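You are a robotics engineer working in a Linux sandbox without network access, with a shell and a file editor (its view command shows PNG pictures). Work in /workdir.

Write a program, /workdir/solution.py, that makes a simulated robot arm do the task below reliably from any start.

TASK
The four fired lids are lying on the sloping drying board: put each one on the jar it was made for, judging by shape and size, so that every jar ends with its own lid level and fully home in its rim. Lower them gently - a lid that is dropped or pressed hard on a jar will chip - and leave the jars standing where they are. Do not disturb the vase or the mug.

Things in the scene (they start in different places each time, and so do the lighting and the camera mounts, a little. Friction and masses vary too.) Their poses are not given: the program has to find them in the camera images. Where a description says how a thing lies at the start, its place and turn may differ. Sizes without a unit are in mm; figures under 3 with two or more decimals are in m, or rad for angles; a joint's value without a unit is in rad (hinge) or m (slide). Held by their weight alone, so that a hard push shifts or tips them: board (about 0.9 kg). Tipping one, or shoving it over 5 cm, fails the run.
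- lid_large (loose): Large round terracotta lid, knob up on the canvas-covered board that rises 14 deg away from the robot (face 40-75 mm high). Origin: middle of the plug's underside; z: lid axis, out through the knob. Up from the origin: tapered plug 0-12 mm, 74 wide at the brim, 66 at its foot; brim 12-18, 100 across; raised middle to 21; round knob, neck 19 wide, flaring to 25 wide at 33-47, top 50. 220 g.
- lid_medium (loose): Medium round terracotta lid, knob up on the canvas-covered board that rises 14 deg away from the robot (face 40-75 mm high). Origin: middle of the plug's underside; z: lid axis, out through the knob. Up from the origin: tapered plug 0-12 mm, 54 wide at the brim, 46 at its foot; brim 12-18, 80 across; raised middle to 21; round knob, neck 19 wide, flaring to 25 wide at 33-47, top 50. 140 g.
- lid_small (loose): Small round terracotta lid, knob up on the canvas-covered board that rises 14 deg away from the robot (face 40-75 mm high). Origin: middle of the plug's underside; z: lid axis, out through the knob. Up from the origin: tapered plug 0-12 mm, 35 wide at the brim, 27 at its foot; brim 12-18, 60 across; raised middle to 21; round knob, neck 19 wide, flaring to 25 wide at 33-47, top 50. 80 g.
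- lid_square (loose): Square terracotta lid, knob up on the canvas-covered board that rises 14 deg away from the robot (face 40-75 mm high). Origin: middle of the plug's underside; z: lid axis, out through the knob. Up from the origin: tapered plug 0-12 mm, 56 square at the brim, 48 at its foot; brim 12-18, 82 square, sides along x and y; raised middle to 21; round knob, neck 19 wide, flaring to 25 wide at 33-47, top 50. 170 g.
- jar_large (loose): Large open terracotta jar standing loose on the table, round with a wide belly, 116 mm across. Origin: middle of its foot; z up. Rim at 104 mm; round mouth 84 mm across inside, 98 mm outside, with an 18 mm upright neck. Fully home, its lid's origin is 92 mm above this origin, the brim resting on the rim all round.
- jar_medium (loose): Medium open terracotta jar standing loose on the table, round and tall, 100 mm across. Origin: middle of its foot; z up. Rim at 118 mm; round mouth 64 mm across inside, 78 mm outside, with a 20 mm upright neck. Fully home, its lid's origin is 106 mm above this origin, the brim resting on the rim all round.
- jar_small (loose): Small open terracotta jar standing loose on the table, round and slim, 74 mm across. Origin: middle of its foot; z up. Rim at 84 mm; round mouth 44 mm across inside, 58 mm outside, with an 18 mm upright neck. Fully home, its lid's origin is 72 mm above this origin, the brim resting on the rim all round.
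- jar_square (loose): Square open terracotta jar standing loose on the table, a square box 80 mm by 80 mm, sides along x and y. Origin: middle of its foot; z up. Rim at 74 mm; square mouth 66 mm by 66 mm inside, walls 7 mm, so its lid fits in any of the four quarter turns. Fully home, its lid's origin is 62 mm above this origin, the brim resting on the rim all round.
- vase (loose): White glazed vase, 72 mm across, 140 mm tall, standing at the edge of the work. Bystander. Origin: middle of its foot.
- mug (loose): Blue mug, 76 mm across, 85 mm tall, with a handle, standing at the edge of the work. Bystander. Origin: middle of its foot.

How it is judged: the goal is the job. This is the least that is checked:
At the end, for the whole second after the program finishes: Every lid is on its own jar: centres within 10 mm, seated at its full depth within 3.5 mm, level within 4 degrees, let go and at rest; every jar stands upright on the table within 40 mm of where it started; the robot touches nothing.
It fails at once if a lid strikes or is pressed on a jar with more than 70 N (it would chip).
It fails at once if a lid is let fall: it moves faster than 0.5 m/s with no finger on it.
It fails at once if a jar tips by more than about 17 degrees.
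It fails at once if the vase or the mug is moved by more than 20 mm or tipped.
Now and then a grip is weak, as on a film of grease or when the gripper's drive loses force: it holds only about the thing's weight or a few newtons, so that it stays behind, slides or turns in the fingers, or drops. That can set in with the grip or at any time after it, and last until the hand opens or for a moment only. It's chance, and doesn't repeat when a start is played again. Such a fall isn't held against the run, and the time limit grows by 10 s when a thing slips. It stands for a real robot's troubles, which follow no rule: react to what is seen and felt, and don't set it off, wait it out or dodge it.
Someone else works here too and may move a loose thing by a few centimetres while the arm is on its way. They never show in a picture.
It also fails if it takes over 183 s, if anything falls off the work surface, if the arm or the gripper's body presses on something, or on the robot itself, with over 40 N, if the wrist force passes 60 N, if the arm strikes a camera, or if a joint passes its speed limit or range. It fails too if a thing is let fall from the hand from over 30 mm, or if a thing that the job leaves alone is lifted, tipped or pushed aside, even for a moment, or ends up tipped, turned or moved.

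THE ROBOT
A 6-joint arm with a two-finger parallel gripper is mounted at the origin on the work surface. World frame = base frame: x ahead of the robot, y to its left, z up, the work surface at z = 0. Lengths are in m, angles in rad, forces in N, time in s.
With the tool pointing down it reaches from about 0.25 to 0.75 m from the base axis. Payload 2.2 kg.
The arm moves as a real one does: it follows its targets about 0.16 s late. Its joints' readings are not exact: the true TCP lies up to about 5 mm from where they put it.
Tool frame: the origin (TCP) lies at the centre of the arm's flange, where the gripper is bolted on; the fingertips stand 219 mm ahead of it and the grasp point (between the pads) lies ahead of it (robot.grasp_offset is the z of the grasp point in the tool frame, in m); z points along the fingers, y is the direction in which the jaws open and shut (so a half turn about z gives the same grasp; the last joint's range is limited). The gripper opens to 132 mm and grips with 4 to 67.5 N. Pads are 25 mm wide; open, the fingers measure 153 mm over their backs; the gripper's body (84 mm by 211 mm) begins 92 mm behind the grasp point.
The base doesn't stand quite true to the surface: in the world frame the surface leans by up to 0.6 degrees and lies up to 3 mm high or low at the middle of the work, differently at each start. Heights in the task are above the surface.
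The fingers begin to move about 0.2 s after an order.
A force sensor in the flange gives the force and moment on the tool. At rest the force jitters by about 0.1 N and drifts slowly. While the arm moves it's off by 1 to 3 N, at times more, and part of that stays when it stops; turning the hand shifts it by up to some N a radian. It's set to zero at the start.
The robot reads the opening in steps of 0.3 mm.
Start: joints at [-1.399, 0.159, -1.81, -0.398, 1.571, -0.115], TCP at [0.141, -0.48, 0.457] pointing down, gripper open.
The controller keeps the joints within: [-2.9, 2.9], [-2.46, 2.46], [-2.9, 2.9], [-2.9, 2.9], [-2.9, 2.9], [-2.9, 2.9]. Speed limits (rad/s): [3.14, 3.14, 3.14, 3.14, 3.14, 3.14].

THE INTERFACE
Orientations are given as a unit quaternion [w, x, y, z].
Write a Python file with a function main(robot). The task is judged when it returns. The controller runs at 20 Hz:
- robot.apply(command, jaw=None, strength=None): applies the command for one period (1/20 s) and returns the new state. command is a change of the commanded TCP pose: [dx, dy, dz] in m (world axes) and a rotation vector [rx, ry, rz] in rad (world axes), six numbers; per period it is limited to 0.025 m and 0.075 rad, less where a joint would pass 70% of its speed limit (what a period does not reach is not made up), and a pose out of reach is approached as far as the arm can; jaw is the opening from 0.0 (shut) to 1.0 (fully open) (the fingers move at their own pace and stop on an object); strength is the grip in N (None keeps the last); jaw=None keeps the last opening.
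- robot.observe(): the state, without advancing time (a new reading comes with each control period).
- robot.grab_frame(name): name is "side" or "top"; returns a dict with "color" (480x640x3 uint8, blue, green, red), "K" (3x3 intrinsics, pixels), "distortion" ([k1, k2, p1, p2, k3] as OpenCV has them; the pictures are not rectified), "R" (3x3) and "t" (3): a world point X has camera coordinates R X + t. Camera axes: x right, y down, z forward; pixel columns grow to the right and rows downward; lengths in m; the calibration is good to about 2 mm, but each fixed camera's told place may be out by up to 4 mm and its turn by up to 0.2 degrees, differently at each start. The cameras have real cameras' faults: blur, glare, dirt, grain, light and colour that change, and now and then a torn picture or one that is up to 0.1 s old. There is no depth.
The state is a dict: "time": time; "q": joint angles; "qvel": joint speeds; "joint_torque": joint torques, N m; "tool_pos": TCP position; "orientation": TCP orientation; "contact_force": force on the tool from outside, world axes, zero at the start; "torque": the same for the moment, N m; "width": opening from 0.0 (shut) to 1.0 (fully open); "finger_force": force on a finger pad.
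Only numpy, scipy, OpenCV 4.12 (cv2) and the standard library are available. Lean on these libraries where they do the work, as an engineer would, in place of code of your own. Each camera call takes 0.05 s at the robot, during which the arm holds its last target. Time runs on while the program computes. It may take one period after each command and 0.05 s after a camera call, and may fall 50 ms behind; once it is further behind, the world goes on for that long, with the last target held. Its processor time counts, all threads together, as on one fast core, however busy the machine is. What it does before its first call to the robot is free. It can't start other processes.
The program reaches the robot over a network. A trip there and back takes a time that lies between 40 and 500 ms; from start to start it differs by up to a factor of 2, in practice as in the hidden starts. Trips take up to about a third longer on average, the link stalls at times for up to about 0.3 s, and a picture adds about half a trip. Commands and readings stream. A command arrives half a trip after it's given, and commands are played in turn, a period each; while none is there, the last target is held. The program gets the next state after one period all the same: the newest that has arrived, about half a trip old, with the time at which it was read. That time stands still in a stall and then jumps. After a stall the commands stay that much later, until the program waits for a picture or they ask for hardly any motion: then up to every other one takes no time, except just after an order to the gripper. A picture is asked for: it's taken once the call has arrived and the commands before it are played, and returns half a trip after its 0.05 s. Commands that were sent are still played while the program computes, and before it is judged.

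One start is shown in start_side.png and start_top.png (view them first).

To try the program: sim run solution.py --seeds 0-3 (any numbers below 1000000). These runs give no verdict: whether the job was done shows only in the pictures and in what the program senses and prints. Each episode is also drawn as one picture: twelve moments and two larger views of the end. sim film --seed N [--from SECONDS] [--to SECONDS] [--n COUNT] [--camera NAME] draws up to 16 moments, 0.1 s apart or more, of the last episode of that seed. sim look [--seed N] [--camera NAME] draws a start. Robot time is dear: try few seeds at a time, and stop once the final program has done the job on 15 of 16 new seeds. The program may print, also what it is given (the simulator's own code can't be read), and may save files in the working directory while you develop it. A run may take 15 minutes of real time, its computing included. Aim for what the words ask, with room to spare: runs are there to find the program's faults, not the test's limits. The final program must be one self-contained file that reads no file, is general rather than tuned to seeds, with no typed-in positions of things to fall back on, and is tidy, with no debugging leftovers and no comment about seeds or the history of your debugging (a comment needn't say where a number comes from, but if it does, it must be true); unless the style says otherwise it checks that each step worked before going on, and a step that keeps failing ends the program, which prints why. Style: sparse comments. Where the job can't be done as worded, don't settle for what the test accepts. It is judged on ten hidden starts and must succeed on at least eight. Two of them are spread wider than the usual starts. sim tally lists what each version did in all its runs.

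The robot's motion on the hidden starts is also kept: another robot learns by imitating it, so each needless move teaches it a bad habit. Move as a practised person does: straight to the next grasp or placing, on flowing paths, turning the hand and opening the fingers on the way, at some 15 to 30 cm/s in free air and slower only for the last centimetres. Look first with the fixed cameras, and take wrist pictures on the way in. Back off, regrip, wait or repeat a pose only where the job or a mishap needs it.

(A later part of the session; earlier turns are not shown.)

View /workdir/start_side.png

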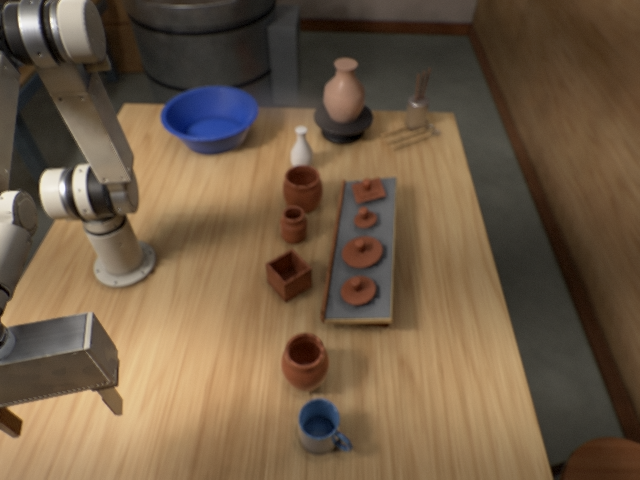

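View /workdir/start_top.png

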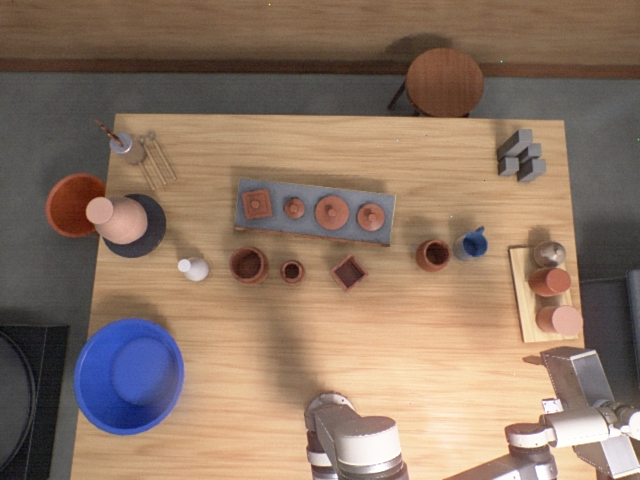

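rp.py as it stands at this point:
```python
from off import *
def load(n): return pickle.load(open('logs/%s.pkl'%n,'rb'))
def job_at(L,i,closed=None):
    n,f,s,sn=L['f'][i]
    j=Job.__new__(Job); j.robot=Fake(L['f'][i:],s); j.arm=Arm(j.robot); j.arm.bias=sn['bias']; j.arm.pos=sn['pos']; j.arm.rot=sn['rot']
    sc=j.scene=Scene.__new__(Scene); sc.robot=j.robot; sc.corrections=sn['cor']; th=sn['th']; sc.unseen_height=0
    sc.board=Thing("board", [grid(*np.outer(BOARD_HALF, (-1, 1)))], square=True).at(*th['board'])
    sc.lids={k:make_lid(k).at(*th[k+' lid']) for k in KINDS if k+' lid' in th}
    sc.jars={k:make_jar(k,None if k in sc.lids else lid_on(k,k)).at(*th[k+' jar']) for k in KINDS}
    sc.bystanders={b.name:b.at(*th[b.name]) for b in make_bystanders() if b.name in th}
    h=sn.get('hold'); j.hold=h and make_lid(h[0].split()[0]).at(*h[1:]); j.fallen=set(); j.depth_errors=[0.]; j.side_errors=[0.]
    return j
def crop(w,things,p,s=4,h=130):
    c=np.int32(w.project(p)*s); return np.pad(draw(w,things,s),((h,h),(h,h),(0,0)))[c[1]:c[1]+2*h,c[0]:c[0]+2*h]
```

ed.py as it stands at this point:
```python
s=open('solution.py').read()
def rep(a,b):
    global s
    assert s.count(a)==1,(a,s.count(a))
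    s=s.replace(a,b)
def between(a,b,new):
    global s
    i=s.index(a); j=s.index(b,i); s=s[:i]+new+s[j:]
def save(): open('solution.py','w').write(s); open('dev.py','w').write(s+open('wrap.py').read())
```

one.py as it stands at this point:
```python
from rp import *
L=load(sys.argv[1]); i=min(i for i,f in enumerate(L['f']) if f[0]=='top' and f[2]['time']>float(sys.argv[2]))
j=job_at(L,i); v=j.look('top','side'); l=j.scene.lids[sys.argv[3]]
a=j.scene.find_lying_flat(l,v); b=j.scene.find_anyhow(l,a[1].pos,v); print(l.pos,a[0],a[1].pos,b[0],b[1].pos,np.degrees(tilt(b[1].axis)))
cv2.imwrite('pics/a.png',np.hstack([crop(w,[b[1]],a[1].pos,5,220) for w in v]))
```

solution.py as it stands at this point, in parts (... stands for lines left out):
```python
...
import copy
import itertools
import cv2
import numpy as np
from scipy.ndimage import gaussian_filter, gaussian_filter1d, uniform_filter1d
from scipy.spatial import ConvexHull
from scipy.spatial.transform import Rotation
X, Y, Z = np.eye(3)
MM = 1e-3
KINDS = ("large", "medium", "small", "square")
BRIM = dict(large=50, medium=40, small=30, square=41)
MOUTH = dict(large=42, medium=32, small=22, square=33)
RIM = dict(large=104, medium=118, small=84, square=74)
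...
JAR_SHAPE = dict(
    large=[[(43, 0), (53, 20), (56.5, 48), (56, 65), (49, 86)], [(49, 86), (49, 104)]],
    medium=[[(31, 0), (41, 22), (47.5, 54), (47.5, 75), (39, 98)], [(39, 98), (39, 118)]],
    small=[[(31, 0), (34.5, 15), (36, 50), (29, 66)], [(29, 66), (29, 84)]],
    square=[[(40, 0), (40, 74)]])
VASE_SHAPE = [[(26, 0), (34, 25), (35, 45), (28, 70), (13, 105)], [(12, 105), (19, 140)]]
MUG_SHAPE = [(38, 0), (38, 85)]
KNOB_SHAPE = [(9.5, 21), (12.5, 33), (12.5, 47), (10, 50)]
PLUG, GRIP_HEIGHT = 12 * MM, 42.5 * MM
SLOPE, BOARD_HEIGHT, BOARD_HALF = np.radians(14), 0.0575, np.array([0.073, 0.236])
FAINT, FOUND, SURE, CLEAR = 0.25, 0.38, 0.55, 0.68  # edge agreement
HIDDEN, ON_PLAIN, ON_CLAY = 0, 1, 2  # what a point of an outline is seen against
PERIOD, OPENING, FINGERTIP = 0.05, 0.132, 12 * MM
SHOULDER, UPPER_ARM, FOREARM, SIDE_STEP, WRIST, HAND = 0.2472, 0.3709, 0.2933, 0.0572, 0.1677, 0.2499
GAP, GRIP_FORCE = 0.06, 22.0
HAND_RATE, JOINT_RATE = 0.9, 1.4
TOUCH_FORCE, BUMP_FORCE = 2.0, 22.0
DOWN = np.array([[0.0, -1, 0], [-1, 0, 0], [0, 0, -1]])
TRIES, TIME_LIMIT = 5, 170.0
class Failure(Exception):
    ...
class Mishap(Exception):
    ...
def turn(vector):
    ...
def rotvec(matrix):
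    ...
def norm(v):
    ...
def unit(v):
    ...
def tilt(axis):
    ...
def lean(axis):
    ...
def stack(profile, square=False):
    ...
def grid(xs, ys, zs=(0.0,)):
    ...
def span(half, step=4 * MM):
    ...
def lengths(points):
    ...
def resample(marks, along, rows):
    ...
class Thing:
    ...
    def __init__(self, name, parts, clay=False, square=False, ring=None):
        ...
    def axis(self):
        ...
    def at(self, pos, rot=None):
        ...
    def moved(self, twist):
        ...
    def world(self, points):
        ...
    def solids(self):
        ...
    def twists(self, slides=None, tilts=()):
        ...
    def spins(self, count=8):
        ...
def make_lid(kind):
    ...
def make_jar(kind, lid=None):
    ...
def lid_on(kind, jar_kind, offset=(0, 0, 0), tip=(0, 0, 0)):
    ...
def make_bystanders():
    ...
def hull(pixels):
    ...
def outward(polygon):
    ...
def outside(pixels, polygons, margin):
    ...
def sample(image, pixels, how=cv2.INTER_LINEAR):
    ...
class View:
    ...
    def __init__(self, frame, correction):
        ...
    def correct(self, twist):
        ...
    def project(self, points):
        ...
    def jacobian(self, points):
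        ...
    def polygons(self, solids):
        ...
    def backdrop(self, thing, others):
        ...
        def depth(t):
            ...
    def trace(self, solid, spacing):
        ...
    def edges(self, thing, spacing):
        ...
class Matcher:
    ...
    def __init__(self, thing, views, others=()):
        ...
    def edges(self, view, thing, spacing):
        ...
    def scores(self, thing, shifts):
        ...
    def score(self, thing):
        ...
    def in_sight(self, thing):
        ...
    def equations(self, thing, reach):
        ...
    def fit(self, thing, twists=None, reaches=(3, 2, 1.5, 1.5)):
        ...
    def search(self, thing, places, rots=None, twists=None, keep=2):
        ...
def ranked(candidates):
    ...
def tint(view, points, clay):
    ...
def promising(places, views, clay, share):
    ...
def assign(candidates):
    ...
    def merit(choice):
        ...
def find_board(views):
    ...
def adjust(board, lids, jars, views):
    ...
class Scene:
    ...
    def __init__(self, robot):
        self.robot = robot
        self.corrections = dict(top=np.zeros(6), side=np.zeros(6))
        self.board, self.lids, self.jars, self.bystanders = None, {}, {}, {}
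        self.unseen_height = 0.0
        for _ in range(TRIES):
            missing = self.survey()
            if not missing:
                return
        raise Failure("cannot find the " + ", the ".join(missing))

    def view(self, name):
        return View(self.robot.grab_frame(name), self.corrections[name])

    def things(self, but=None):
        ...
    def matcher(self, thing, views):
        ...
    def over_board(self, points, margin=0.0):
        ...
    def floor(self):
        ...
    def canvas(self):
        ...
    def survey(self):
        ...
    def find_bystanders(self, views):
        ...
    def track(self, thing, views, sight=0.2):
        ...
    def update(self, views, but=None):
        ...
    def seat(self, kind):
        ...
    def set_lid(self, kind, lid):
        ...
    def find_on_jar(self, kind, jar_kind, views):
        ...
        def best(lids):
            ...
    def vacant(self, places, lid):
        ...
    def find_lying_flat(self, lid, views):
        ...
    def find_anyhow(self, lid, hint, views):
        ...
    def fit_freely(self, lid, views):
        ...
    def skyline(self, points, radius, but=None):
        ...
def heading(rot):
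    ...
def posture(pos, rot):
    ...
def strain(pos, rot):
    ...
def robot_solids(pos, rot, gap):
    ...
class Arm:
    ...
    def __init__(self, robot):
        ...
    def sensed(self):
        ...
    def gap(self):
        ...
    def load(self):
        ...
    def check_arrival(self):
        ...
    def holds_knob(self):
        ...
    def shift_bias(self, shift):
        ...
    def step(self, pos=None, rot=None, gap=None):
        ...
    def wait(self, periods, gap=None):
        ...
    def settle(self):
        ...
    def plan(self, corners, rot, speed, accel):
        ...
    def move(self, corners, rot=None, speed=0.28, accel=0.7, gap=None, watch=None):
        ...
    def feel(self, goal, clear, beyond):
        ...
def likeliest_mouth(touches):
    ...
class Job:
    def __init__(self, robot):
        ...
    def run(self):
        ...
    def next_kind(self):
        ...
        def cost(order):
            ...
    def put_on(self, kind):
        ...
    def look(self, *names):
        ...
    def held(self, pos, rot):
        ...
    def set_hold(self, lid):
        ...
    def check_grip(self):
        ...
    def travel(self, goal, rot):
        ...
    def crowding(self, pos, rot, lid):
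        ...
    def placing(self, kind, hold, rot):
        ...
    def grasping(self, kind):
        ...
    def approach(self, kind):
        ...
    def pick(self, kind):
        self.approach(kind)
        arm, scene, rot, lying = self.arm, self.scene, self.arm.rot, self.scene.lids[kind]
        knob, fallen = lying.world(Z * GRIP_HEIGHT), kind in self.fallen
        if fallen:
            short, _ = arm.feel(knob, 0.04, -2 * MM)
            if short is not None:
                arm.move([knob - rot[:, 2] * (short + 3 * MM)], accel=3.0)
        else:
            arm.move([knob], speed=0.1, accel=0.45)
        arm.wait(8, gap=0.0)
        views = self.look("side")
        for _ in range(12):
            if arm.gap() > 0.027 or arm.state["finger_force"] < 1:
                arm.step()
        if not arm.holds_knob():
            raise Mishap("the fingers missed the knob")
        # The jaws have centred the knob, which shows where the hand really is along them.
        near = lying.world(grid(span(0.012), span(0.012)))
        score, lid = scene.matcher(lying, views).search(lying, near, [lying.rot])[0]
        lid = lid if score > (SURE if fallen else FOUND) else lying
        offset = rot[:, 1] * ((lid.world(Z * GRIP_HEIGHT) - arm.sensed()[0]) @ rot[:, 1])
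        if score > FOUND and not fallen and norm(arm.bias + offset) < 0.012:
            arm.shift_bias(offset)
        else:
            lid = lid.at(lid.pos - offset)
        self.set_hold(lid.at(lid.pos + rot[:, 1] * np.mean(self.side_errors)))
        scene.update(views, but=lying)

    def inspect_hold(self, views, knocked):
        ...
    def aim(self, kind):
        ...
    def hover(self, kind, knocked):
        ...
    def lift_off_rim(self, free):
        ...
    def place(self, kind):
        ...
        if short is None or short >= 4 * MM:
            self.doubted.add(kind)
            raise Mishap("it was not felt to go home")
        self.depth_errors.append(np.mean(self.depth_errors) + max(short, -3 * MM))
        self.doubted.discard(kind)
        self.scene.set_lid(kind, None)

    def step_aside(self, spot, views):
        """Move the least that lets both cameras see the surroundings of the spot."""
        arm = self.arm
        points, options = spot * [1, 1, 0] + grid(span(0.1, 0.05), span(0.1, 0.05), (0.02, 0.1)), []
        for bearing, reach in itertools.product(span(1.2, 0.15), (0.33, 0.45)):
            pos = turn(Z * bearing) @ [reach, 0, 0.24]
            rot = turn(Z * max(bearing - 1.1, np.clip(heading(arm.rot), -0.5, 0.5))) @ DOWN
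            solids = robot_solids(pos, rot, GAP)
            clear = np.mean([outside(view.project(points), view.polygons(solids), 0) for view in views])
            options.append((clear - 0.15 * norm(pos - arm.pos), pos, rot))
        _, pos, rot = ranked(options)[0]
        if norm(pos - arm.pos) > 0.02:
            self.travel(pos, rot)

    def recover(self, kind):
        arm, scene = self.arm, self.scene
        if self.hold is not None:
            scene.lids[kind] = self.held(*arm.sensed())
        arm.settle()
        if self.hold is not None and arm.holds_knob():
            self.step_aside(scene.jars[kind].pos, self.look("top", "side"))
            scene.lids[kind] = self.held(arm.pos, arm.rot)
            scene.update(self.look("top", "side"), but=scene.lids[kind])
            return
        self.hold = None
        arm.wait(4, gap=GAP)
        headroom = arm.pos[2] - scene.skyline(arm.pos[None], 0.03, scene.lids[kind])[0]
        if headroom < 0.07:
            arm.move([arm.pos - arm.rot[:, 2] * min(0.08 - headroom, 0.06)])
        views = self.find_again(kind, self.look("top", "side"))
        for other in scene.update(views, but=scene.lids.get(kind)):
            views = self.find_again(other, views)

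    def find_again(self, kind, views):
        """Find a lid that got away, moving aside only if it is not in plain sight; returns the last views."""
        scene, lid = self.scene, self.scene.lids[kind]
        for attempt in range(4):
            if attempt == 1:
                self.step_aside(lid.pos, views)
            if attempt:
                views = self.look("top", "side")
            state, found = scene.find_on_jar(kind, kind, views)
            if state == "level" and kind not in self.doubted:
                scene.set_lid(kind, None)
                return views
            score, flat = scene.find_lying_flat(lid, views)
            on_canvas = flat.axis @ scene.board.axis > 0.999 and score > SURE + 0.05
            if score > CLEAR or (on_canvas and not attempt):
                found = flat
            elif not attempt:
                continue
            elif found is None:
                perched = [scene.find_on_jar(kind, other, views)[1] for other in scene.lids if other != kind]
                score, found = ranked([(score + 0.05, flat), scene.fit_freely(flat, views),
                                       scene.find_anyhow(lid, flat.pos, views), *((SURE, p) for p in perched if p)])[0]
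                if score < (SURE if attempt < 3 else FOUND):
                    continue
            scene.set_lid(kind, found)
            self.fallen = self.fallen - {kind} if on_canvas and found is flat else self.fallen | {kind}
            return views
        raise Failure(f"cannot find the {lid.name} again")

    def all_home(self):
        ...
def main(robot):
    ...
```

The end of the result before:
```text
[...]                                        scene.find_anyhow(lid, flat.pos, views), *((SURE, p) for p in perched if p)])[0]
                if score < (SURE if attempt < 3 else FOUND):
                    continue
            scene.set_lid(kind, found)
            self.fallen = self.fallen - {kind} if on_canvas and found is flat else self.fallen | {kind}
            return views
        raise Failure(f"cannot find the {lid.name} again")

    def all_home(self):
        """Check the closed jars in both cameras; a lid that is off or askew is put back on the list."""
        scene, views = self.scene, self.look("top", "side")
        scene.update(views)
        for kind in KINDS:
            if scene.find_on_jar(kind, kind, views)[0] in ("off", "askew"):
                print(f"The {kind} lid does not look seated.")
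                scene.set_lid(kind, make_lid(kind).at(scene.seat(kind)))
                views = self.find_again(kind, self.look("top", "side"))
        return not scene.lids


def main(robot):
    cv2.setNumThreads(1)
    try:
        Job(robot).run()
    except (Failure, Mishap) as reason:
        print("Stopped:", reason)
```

```bash
cd /workdir; python3 - <<'E'
from rp import *
for fn in sorted(glob.glob('logs/*.pkl')+glob.glob('data/*.pkl')):
    L=pickle.load(open(fn,'rb'))
    for cam in ('top','side'):
        F=[(i,f[1]['color']) for i,f in enumerate(L['f']) if f[0]==cam]
        if len(F)<2: continue
        G=[np.tanh(cv2.Sobel(cv2.GaussianBlur(f[...,2].astype('f4'),(0,0),1.5),-1,1,0)/10) for i,f in F]; ref=np.median(G,0) if len(G)>2 else G[0]
        for (i,f),g in zip(F,G):
            sh=np.arange(-24,25); c=np.array([(np.roll(g,-s,1)*ref)[:,25:-25].reshape(40,-1).sum(1) for s in sh]); b=sh[c.argmax(0)]
            if ((b[1:]==b[:-1])&(abs(b[1:])>=2))[8:].sum()>=1: print(fn,cam,i,*b)
for n in [1,2,3,4,5,6,7,8,27,28,29,30]:
    L=load(n); a=L['f'][2][3]['th']; b=L['end']['th']
    print(n,'jars',np.array([norm(a[k][0]-b[k][0])*1e3 for k in b if 'lid' not in k]).round(),'lids',np.array([max(norm(f[3]['th'][k][0]-a[k][0]) for f in L['f'][2:17] if k in f[3]['th'] and f[3]['th'][k][0][2]<.07)*1e3 for k in a if 'lid' in k]).round())
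E
```

```text
1 jars [0. 0. 0. 0. 0. 0. 0.] lids [0. 0. 0. 0.]
2 jars [0. 0. 0. 0. 0. 0. 0.] lids [0. 0. 0. 0.]
3 jars [0. 0. 0. 0. 0. 0. 0.] lids [0. 0. 0. 0.]
4 jars [0. 0. 0. 0. 0. 0. 0.] lids [0. 0. 0. 0.]
5 jars [0. 0. 0. 0. 0. 0. 0.] lids [0. 0. 0. 0.]
6 jars [0. 0. 0. 0. 4. 0. 0.] lids [0. 0. 0. 0.]
7 jars [0. 0. 0. 0. 0. 0. 0.] lids [0. 0. 0. 0.]
8 jars [0. 0. 0. 0. 0. 0. 0.] lids [0. 0. 0. 0.]
27 jars [0. 0. 0. 0. 0. 0. 0.] lids [0. 0. 0. 0.]
28 jars [0. 0. 0. 0. 5. 0. 0.] lids [0. 0. 0. 0.]
29 jars [0. 0. 0. 0. 0. 0. 0.] lids [0. 0. 0. 0.]
30 jars [0. 0. 0. 0. 0. 0. 0.] lids [0. 0. 0. 9.]
```

```bash
cd /workdir; python3 - <<'E'
from ed import *
rep("arm.wait(8, gap=0.0)","arm.wait(9, gap=0.0)")
rep("        self.unseen_height = 0.0\n","        self.latest = {}\n        self.unseen_height = 0.0  # of any bystander that was not found\n")
rep("        return View(self.robot.grab_frame(name), self.corrections[name])","        self.latest[name] = View(self.robot.grab_frame(name), self.corrections[name])\n        return self.latest[name]")
rep("def step_aside(self, spot, views):","def step_aside(self, spot):")
rep('''        arm = self.arm
        points, options''','''        arm, views = self.arm, self.scene.latest.values()
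        points, options''')
rep('self.step_aside(scene.jars[kind].pos, self.look("top", "side"))','self.step_aside(scene.jars[kind].pos)')
rep("self.step_aside(lid.pos, views)","self.step_aside(lid.pos)")
save()
E
python3 -m pyflakes solution.py 2>/dev/null; sim run solution.py --seeds 100-107
```

```text
seed 100: ran (52.73 s, 2.32 s of it while the program computed)
  peaks (forces smoothed over 0.04 s; joint_speed as a share of its limit): {'wrist_N': 8.63, 'joint_speed': 0.25}
  printed:
    27.4 s, square lid: it slipped out of the fingers
    All four lids are on their jars.
seed 101: ran (40.88 s, 1.55 s of it while the program computed)
  peaks (forces smoothed over 0.04 s; joint_speed as a share of its limit): {'wrist_N': 11.7, 'joint_speed': 0.34}
  printed:
    All four lids are on their jars.
seed 102: ran (42.89 s, 1.6 s of it while the program computed)
  peaks (forces smoothed over 0.04 s; joint_speed as a share of its limit): {'wrist_N': 16.19, 'joint_speed': 0.28}
  printed:
    All four lids are on their jars.
seed 103: ran (42.37 s, 1.65 s of it while the program computed)
  peaks (forces smoothed over 0.04 s; joint_speed as a share of its limit): {'wrist_N': 14.05, 'joint_speed': 0.3}
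  printed:
    All four lids are on their jars.
seed 104: ran (43.15 s, 1.63 s of it while the program computed)
  peaks (forces smoothed over 0.04 s; joint_speed as a share of its limit): {'wrist_N': 10.77, 'joint_speed': 0.41}
  printed:
    All four lids are on their jars.
seed 105: ran (50.75 s, 2.06 s of it while the program computed)
  peaks (forces smoothed over 0.04 s; joint_speed as a share of its limit): {'wrist_N': 10.25, 'joint_speed': 0.33}
  printed:
    20.8 s, square lid: its jar is not to be seen
    All four lids are on their jars.
seed 106: ran (39.85 s, 1.57 s of it while the program computed)
  peaks (forces smoothed over 0.04 s; joint_speed as a share of its limit): {'wrist_N': 10.5, 'joint_speed': 0.41}
  printed:
    All four lids are on their jars.
seed 107: ran (39.08 s, 1.5 s of it while the program computed)
  peaks (forces smoothed over 0.04 s; joint_speed as a share of its limit): {'wrist_N': 15.63, 'joint_speed': 0.3}
  printed:
    All four lids are on their jars.
seed 100 drawn, picture: /workdir/pics/film_51_100.png
seed 101 drawn, picture: /workdir/pics/film_51_101.png
seed 102 drawn, picture: /workdir/pics/film_51_102.png
seed 103 drawn, picture: /workdir/pics/film_51_103.png
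seed 104 drawn, picture: /workdir/pics/film_51_104.png
seed 105 drawn, picture: /workdir/pics/film_51_105.png
seed 106 drawn, picture: /workdir/pics/film_51_106.png
seed 107 drawn, picture: /workdir/pics/film_51_107.png
8 run
```

```bash
cd /workdir; cat > ends.py <<'E'
import cv2,sys,numpy as np
o=[]
for f in sys.argv[1:]:
    im=cv2.imread(f); a=cv2.resize(im[800:1030,140:480],None,fx=1.7,fy=1.7,interpolation=cv2.INTER_CUBIC); b=cv2.resize(im[770:1125,790:990],(330,578),interpolation=cv2.INTER_CUBIC)
    o.append(cv2.putText(np.hstack([cv2.rotate(a,cv2.ROTATE_90_CLOCKWISE),b]),f[-7:-4],(5,25),0,.8,(255,255,255),2))
while len(o)%3: o.append(o[0]*0)
cv2.imwrite('pics/a.png',np.vstack([np.hstack(o[i:i+3]) for i in range(0,len(o),3)]))
E
python3 ends.py pics/film_51_10*.png; sim film --seed 105 --from 16 --to 30 --n 12
```

View /workdir/pics/a.png

```text
picture: /workdir/pics/part_0_105.png
```

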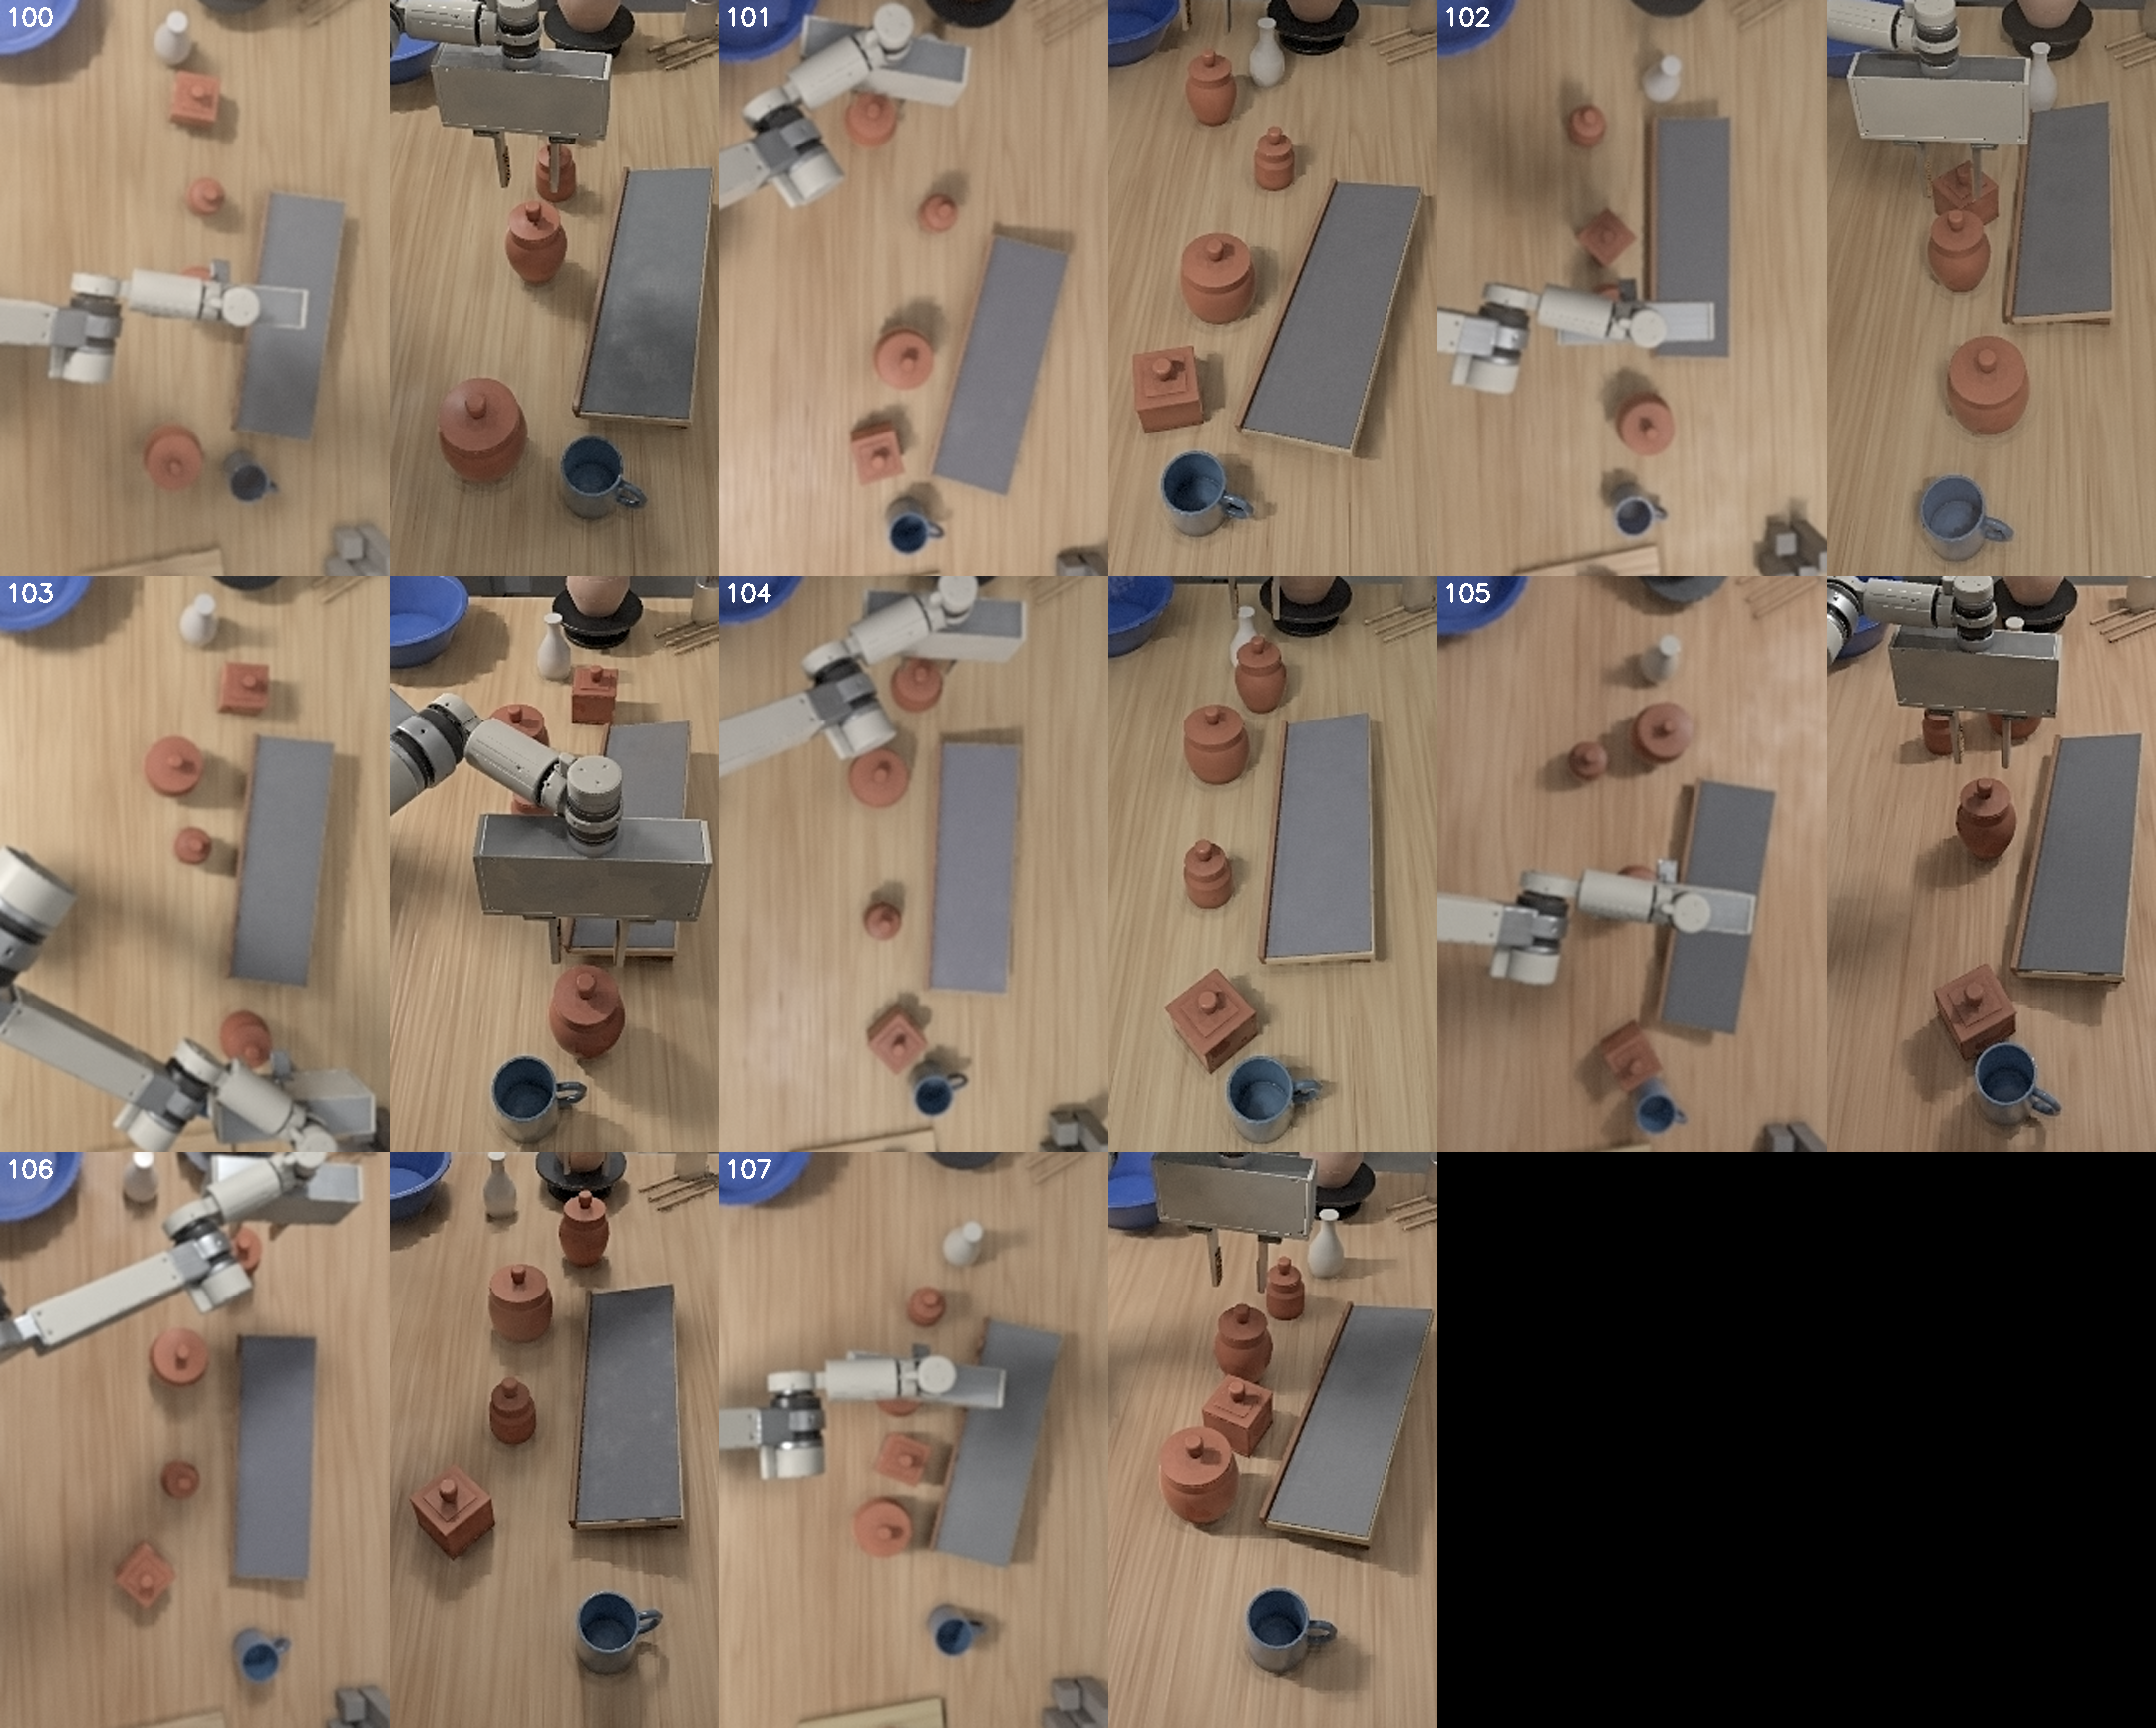

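View /workdir/pics/part_0_105.png

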